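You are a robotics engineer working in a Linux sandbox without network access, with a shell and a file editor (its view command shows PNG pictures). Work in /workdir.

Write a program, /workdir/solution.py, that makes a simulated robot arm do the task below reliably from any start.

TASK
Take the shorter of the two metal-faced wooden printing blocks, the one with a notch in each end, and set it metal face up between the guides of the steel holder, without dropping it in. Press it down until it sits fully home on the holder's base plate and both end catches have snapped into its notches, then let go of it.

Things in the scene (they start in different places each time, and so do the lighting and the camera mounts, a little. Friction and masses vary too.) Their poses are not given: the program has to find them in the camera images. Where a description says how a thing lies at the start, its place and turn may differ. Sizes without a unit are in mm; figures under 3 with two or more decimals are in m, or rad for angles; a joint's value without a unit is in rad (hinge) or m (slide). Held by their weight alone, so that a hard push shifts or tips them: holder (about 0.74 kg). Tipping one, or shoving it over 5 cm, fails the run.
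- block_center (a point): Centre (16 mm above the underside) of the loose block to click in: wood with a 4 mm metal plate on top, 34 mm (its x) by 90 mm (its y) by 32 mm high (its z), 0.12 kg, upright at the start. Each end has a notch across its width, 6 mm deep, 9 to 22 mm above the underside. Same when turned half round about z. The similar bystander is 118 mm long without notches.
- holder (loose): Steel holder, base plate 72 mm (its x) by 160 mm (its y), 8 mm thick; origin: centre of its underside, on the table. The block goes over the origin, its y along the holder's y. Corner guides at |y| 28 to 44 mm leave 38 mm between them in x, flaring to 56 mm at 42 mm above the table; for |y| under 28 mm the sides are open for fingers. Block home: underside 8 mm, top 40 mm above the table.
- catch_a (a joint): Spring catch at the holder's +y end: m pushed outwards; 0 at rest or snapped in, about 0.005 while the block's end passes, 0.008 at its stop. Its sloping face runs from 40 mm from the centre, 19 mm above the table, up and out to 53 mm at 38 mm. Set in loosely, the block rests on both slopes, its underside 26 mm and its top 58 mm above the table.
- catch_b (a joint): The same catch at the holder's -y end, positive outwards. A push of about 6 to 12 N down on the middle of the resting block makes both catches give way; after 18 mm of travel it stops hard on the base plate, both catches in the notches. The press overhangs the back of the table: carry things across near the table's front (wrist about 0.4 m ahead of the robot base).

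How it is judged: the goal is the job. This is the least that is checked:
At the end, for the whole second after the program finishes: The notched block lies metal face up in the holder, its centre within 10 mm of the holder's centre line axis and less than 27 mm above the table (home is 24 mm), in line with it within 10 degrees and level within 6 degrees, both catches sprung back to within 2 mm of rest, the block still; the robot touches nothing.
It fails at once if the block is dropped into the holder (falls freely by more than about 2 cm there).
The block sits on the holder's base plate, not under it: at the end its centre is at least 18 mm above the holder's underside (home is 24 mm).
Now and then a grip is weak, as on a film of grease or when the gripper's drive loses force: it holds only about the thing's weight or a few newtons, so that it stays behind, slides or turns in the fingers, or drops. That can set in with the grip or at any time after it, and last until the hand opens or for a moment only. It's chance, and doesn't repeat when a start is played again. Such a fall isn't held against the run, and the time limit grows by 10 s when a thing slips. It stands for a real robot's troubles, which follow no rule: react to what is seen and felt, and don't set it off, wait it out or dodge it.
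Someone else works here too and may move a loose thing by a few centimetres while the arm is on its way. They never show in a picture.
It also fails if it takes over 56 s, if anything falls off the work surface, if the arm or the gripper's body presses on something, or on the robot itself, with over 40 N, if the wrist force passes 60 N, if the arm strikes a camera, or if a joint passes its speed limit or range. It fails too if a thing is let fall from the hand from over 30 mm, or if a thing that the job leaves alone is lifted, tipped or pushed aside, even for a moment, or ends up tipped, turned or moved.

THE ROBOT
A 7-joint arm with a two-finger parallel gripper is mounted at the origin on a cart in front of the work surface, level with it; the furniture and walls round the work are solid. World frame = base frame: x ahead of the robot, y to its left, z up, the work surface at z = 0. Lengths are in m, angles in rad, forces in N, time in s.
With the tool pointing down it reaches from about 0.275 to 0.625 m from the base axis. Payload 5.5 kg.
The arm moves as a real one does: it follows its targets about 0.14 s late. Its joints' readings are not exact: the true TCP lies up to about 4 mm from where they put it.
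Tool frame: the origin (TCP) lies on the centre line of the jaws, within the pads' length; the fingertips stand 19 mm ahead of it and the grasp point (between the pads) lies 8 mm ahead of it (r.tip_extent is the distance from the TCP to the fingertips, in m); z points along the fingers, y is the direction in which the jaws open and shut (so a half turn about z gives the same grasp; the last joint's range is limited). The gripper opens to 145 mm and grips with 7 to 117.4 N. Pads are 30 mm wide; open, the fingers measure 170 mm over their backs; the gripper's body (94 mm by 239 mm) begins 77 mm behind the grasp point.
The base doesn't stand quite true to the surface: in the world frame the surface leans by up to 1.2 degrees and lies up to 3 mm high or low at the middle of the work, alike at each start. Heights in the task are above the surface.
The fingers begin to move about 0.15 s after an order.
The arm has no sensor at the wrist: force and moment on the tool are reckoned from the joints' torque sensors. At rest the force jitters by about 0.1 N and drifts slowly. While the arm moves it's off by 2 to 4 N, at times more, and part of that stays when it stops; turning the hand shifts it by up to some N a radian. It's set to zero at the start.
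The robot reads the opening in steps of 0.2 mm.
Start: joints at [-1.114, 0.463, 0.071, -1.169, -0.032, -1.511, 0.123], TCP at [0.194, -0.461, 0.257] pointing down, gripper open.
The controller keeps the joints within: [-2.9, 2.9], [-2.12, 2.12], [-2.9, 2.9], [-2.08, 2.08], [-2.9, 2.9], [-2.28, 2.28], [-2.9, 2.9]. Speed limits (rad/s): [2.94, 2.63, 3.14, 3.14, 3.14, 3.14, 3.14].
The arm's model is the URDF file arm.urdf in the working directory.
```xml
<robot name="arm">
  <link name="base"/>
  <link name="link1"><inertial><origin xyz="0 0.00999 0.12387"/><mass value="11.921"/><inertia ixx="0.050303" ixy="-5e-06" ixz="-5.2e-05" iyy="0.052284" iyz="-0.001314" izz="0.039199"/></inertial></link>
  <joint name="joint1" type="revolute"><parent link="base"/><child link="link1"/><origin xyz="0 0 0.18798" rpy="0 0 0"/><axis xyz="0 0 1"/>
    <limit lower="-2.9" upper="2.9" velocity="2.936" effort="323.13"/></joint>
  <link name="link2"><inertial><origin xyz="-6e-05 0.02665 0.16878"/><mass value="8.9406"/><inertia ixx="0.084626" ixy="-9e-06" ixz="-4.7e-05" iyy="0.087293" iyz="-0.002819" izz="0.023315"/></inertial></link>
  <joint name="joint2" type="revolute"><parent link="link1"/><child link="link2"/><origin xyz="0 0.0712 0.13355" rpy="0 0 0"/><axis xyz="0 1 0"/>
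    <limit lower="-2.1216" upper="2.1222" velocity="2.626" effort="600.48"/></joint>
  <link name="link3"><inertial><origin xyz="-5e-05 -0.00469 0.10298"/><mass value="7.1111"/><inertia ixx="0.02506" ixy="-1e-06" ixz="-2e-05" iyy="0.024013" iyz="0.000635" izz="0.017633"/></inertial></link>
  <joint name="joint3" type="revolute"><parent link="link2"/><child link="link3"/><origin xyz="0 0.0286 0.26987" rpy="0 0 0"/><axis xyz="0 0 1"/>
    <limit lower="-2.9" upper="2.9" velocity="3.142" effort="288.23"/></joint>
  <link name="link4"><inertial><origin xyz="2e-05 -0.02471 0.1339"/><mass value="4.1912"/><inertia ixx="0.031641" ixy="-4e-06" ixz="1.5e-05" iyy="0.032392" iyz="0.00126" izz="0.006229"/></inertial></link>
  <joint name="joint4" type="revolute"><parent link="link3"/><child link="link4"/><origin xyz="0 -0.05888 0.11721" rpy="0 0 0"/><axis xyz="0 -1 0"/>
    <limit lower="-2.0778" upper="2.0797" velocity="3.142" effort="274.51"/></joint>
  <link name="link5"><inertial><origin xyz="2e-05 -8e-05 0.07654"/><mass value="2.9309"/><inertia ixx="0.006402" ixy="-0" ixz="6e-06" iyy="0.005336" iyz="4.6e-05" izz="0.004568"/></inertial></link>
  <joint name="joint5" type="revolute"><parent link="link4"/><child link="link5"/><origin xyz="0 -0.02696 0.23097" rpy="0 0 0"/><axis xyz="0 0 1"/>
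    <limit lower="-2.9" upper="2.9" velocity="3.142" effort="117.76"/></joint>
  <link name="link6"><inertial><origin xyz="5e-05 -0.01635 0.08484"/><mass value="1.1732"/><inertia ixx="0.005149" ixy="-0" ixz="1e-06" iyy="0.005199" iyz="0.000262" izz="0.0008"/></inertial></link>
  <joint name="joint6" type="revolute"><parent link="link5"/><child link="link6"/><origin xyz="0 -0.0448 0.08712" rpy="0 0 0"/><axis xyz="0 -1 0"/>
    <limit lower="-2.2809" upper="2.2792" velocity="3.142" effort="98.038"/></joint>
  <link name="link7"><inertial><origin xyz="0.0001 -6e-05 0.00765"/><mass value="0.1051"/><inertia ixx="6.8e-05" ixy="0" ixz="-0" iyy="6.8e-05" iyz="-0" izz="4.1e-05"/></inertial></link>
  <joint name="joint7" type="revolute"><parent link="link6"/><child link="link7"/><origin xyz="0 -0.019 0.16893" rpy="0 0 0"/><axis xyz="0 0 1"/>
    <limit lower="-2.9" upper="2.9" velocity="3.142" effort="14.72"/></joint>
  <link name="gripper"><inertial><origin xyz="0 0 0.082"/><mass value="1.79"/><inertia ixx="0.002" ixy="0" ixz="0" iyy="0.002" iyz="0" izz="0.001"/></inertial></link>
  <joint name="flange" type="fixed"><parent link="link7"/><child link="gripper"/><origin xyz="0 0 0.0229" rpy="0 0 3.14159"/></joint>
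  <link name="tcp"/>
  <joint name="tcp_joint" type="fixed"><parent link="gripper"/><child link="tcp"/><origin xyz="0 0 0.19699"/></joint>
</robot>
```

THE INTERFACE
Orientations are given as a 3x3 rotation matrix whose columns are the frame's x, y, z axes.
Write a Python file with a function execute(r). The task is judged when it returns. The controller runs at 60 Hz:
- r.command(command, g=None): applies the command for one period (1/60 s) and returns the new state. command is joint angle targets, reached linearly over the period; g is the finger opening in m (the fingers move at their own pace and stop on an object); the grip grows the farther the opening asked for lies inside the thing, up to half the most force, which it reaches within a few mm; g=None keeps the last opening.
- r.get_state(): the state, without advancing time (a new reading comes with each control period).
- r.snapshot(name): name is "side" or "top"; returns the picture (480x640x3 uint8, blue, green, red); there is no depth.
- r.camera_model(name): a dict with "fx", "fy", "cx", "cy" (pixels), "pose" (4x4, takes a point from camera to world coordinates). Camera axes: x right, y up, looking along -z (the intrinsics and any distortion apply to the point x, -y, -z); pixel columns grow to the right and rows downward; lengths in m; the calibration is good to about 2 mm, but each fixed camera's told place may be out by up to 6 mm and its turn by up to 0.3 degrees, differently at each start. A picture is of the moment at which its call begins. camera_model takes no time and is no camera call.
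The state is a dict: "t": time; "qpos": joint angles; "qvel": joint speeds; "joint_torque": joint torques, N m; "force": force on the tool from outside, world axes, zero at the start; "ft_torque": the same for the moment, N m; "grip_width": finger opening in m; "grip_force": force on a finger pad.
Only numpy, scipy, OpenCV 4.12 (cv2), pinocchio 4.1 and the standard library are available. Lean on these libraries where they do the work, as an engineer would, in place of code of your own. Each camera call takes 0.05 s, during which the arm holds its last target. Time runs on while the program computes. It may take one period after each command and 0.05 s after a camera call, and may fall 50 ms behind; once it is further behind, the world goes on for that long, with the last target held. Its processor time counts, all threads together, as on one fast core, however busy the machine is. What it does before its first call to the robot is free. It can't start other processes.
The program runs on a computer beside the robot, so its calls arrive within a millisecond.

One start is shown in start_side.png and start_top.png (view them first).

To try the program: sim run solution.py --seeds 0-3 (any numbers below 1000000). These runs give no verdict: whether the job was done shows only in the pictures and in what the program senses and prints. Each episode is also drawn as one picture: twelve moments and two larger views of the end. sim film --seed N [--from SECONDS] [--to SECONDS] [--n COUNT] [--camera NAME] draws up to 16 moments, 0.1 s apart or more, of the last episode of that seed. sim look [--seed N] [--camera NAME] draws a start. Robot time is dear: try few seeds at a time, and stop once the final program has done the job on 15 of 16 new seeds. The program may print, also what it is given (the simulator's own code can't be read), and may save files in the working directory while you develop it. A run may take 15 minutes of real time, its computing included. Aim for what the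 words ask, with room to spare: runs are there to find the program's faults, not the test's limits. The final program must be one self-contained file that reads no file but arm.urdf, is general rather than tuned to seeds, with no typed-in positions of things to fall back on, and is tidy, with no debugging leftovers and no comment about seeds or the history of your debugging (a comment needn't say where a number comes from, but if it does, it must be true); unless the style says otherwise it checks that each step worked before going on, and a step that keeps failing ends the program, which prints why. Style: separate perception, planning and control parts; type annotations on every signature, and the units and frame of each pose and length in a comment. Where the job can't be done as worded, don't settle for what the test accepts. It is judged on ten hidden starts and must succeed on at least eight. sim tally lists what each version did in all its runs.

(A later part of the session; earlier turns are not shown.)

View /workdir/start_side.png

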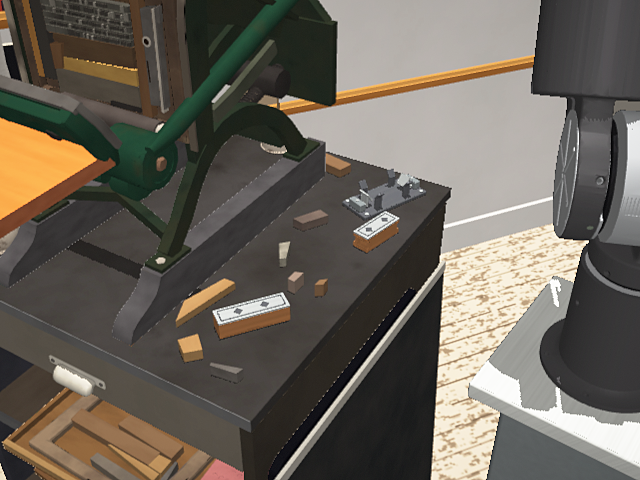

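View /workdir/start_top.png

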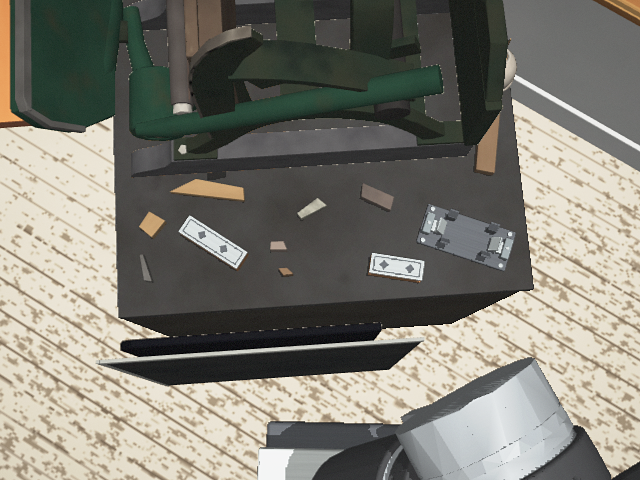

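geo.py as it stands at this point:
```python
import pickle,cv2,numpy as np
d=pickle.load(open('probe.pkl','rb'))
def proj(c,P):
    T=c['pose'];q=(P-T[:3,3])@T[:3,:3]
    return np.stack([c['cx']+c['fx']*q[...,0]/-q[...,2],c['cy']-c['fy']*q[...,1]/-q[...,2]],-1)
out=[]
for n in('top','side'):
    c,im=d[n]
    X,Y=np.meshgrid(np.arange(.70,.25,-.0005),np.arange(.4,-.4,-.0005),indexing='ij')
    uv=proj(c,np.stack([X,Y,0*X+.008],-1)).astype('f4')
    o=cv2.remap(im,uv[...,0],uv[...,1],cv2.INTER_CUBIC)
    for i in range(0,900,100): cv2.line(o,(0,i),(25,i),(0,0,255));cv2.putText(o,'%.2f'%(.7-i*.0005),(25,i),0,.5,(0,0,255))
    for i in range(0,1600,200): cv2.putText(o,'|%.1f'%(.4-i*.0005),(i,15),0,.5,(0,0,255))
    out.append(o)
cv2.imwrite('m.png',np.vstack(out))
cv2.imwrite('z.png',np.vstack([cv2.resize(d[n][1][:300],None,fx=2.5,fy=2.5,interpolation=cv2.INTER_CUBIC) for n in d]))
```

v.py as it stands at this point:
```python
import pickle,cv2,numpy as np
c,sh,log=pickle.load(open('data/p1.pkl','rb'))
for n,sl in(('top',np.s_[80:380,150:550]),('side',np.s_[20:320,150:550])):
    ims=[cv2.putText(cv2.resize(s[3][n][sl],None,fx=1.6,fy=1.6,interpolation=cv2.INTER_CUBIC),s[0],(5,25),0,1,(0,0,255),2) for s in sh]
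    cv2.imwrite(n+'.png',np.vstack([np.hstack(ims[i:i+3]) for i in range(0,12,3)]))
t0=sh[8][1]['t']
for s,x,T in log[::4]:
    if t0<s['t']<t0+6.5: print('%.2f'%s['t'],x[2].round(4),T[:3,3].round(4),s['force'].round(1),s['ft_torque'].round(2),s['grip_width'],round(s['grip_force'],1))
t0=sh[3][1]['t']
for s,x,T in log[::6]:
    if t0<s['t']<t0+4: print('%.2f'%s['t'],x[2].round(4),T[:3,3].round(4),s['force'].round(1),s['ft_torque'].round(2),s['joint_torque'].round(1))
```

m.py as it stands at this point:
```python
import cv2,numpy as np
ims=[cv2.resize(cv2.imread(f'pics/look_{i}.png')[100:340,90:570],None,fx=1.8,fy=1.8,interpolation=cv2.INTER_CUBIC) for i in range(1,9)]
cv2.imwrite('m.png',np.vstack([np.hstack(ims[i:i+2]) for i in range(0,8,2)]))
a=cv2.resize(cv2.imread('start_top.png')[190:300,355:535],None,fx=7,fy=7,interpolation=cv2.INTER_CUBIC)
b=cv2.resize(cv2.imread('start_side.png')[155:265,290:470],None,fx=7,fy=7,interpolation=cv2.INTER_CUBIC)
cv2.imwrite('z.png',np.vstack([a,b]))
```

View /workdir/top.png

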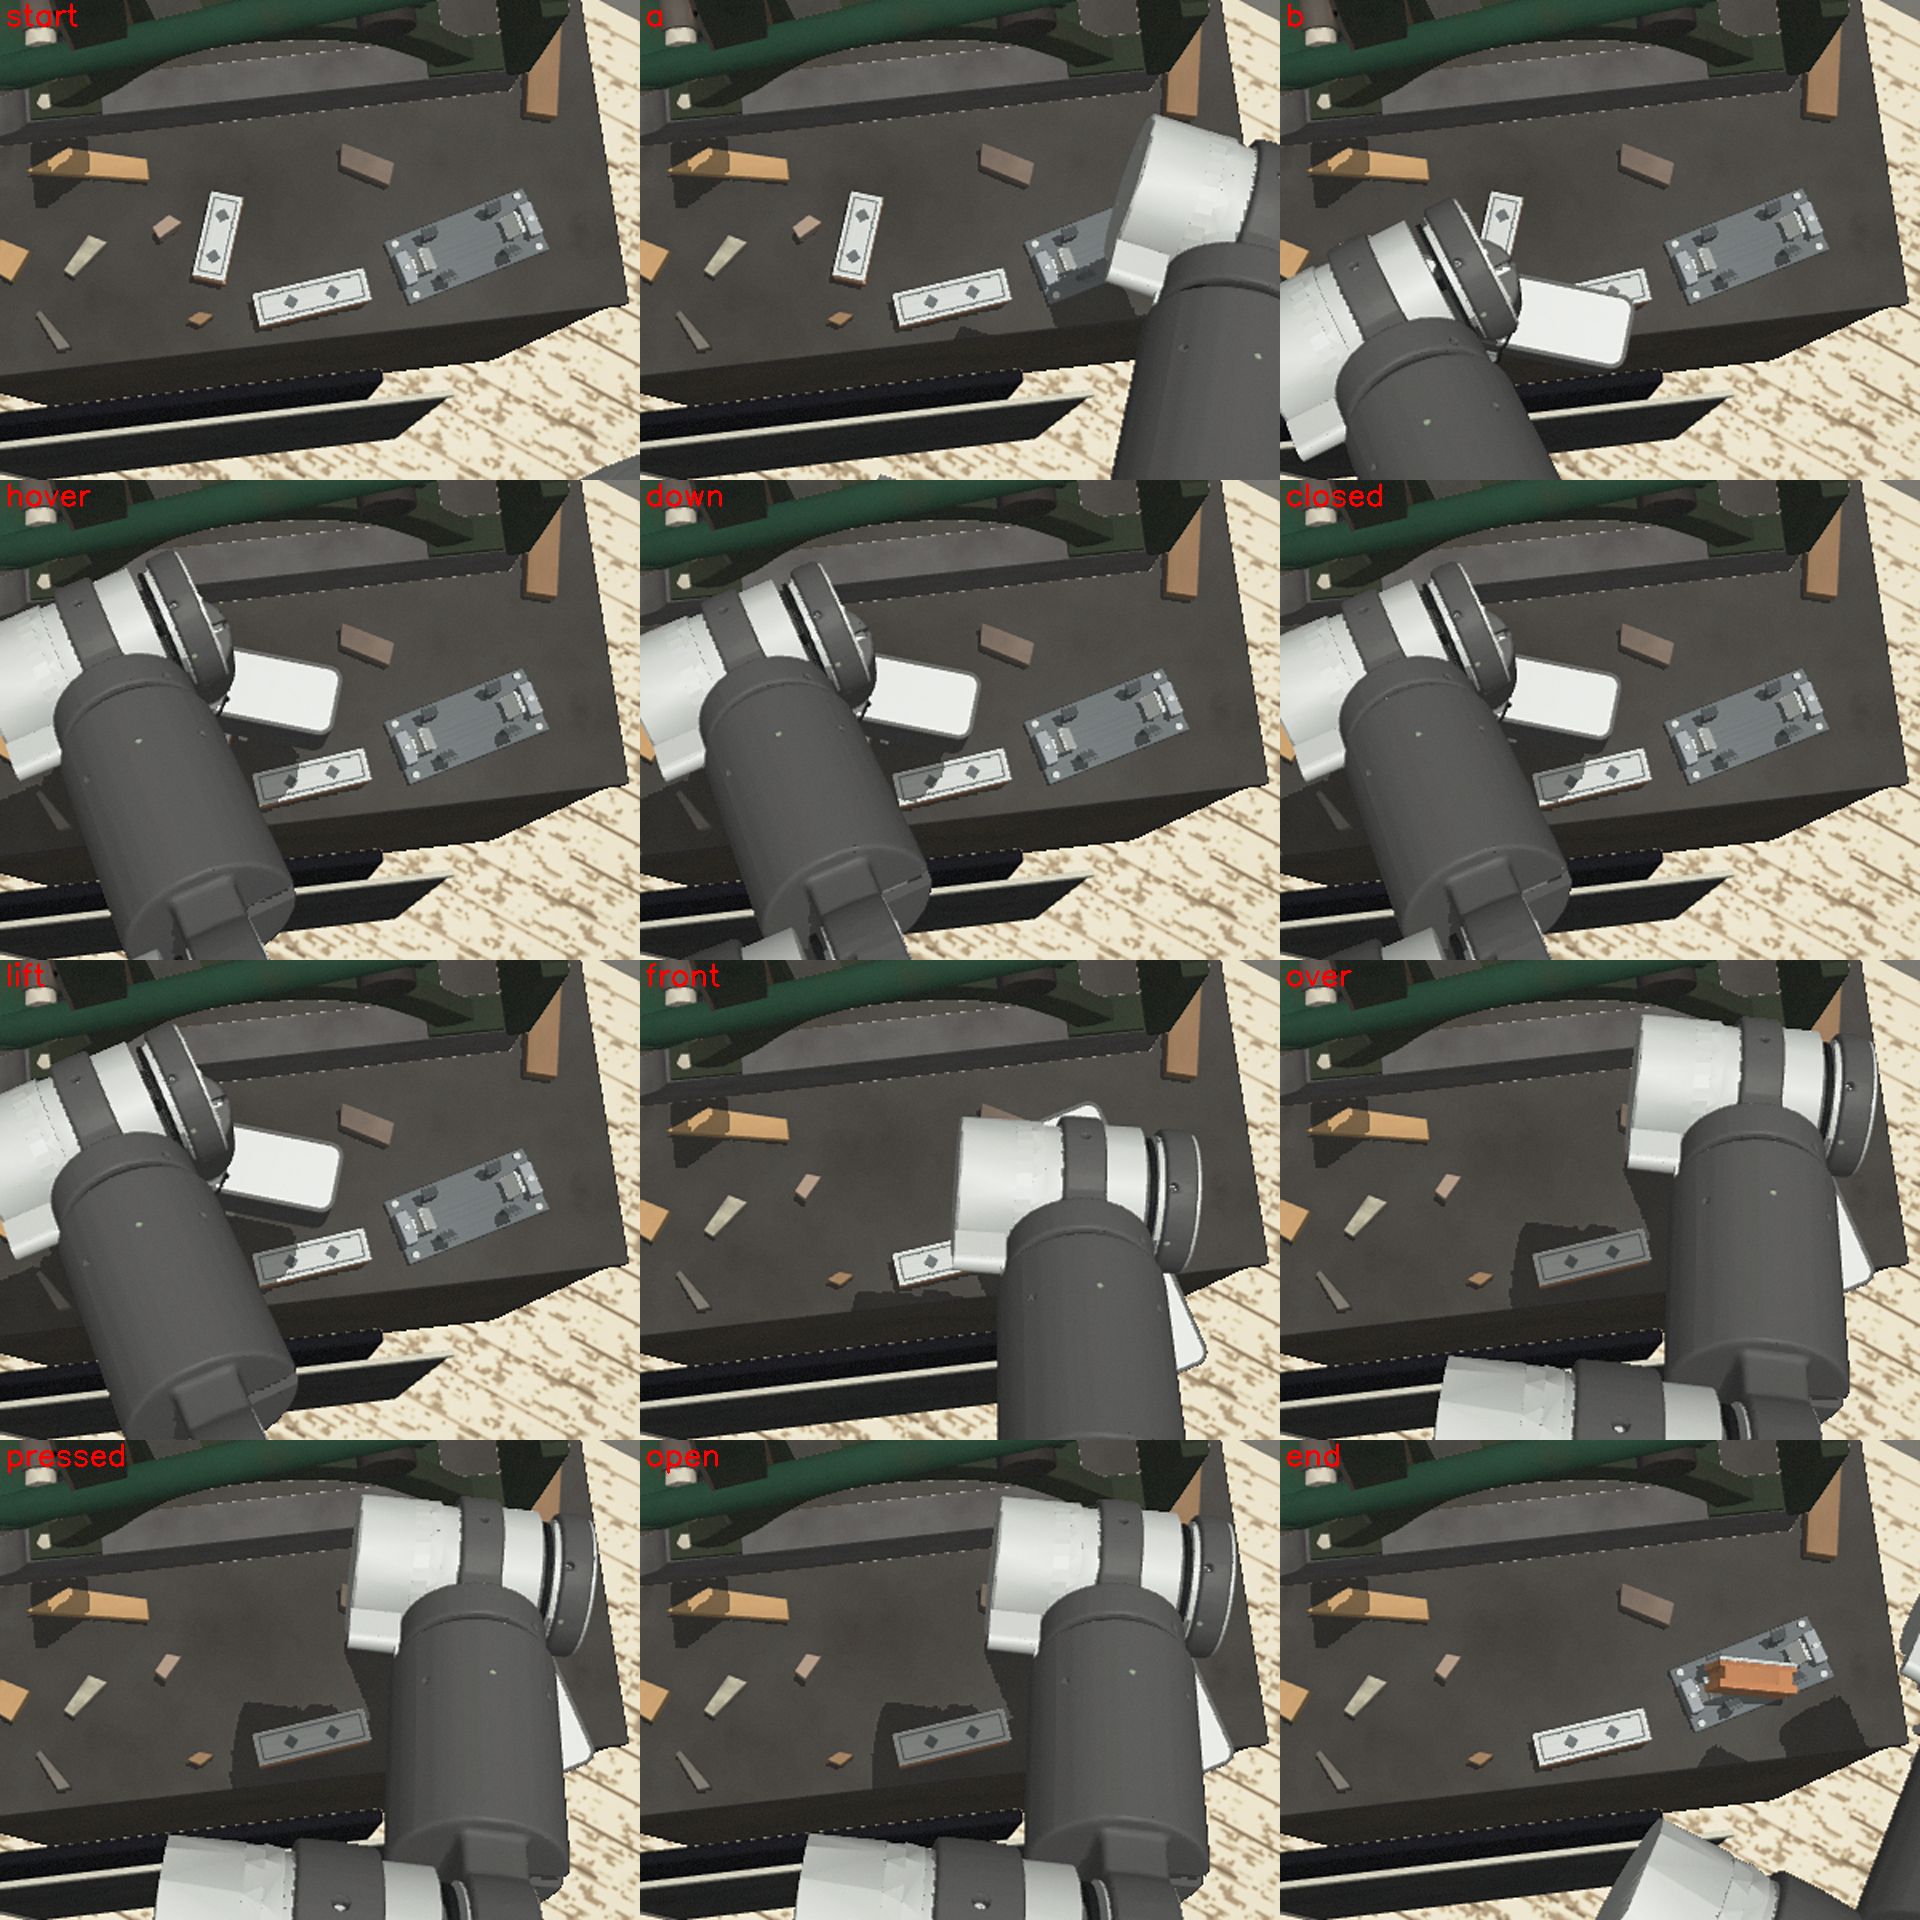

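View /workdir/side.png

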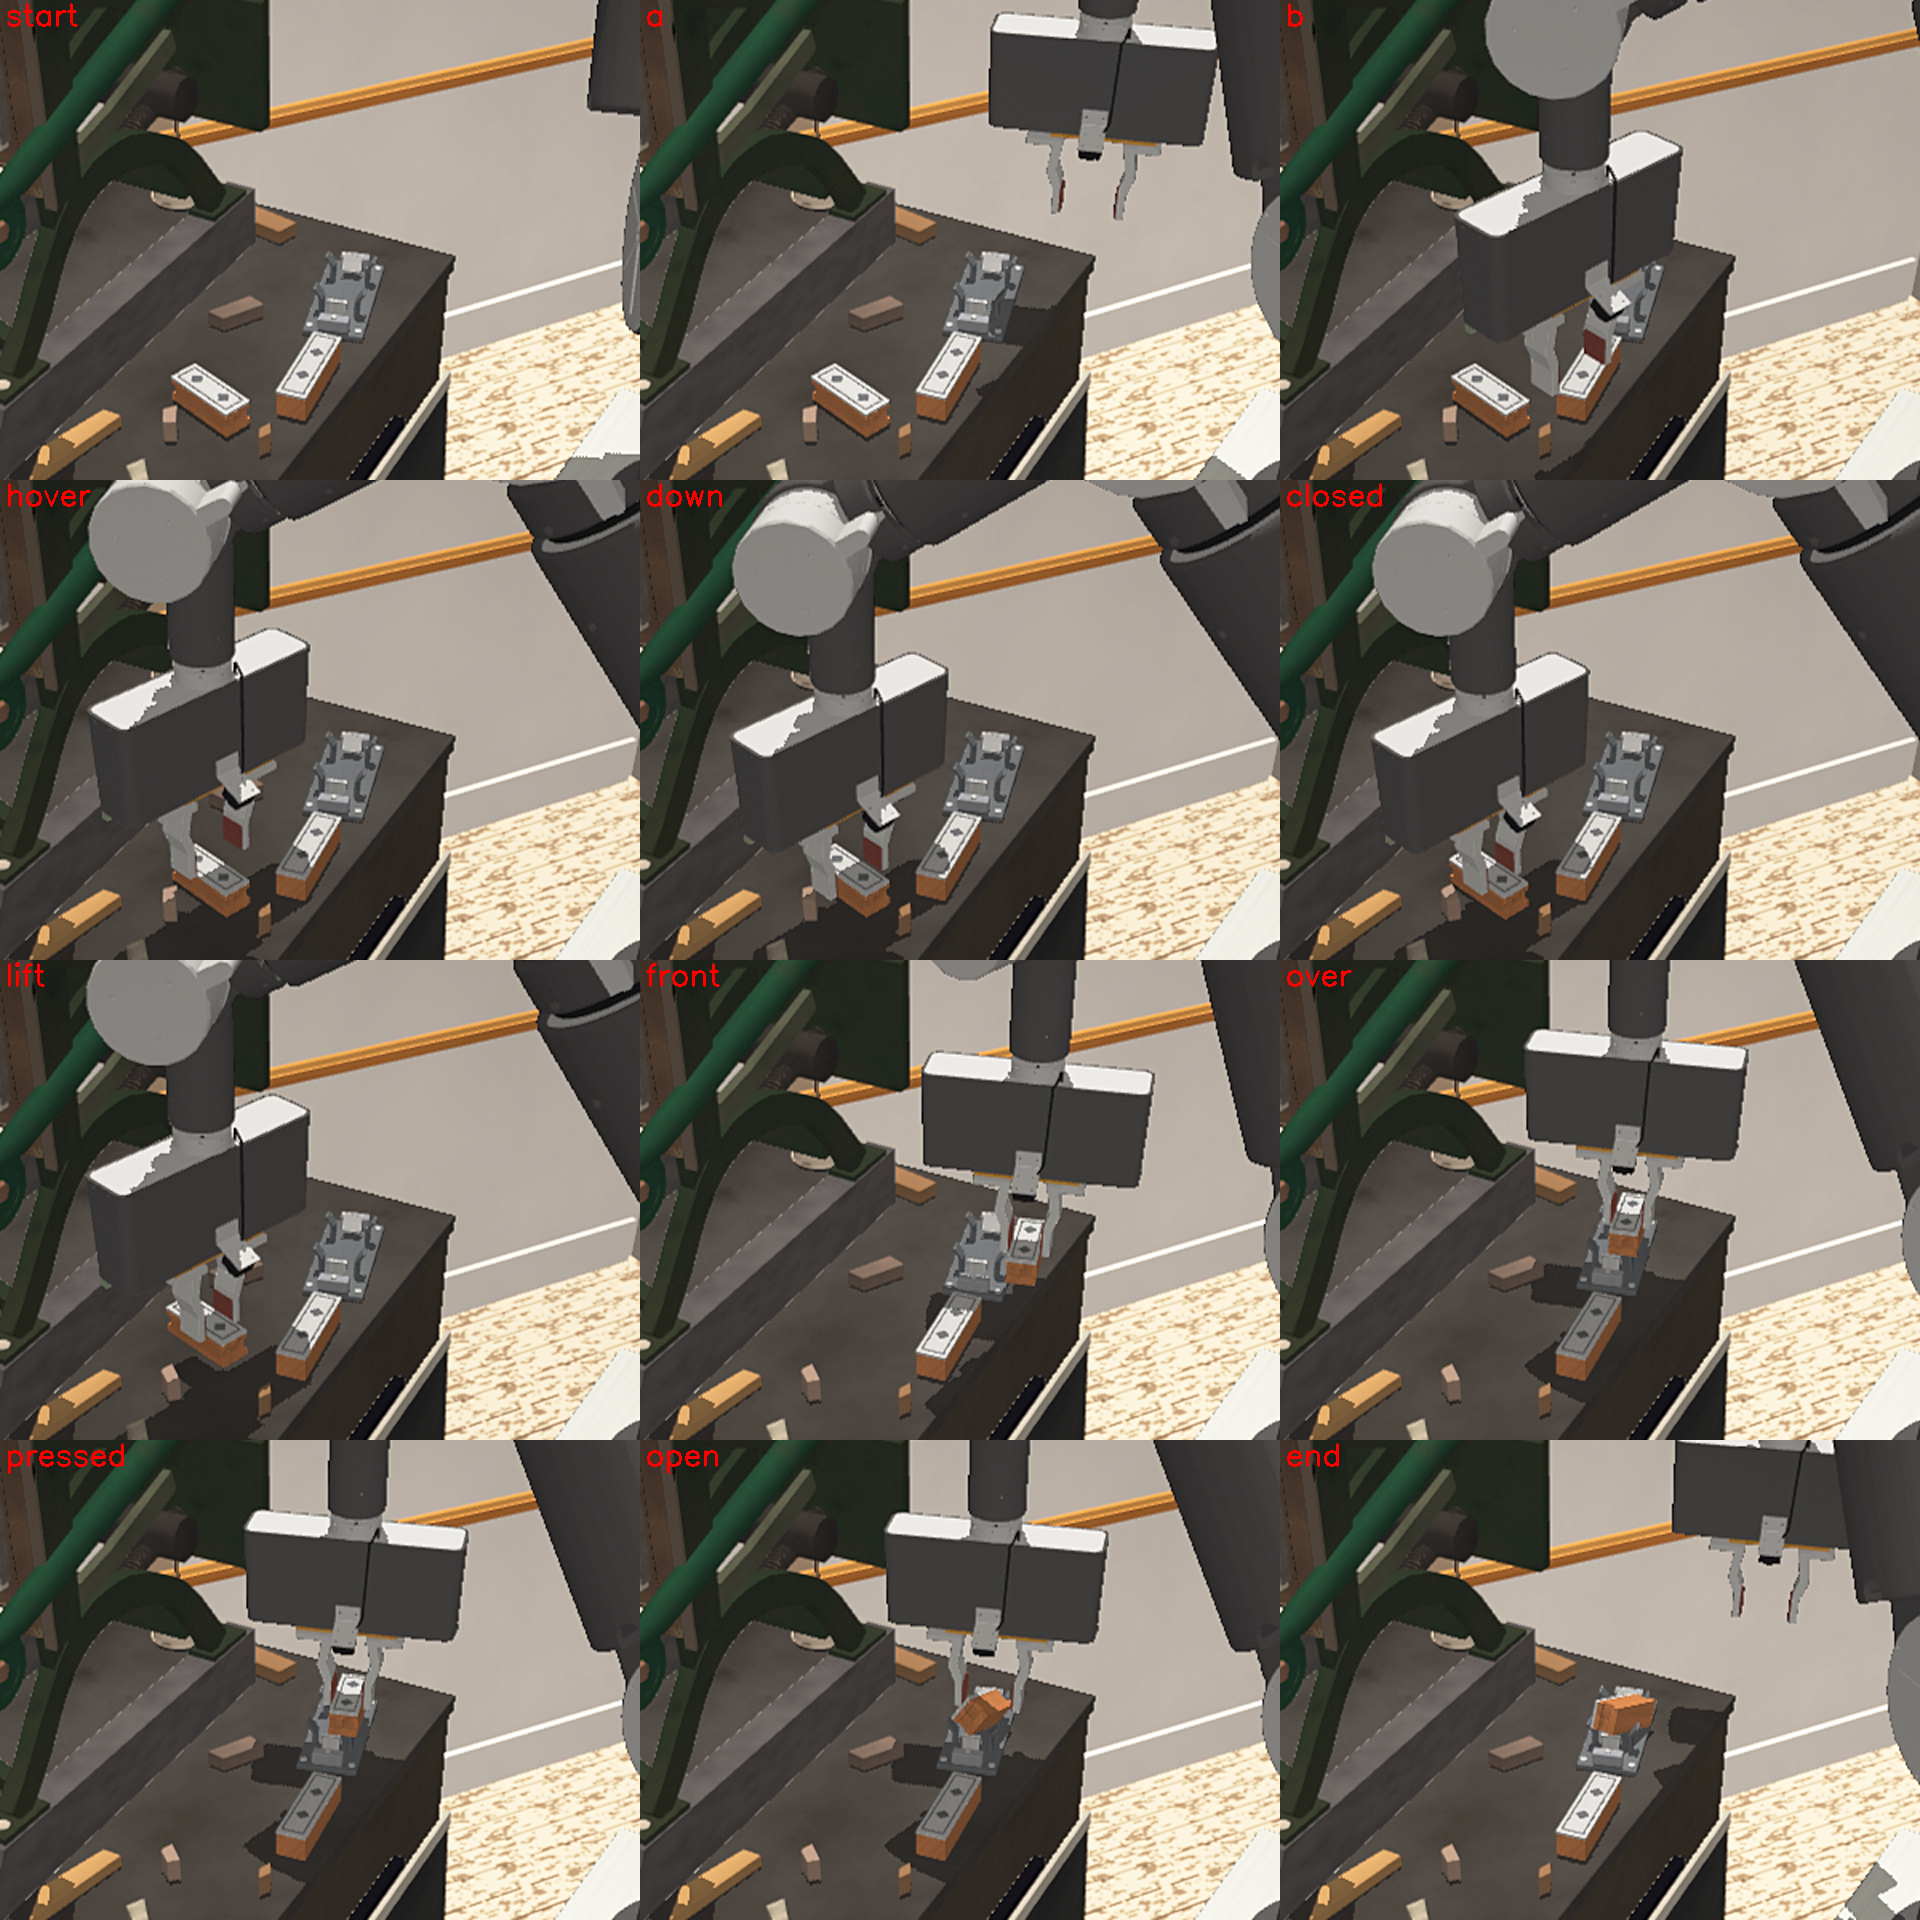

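```bash
cd /workdir; cat > g3.py <<'E'
import pickle,cv2,numpy as np
from geo import proj
c,sh,log=pickle.load(open('data/p1.pkl','rb'))
S={s[0]:s for s in sh};out=[]
def plane(n,f,a,b):
    _,s,T,im=S[n];A,B=np.meshgrid(a,b);P=f(A,B,s['grip_width'])@T[:3,:3].T+T[:3,3]
    uv=proj(c['side'],P).astype('f4');o=cv2.remap(im['side'],uv[...,0],uv[...,1],cv2.INTER_CUBIC)
    o=cv2.convertScaleAbs(o,alpha=1.3)
    for i in range(0,600,50): cv2.line(o,(i,0),(i,10),(0,255,0));cv2.line(o,(0,i),(10,i),(0,255,0))
    return o
g=np.arange(-.06,.06,.0002)[:600]
r1=[plane(n,lambda A,B,w:np.stack([A,0*A+w/2,B],-1),g,g-.01) for n in('b','hover','closed')]
r2=[plane(n,lambda A,B,w:np.stack([0*A,A,B],-1),g,g-.03) for n in('a','end')]+[plane('a',lambda A,B,w:np.stack([0*A,A,B],-1),g*2.5,g*2.5-.1)]
cv2.imwrite('z.png',np.vstack([np.hstack(r1),np.hstack(r2)]))
E
python3 g3.py; for s in $(seq 9 32); do sim look --seed $s --camera top >/dev/null; done; python3 - <<'E'
import cv2,numpy as np
ims=[cv2.putText(cv2.imread(f'pics/look_{i}.png')[110:340,90:570].copy(),str(i-1),(5,25),0,1,(0,0,255),2) for i in range(10,34)]
cv2.imwrite('m.png',np.vstack([np.hstack(ims[i:i+4]) for i in range(0,24,4)]))
E
```

View /workdir/z.png

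View /workdir/m.png

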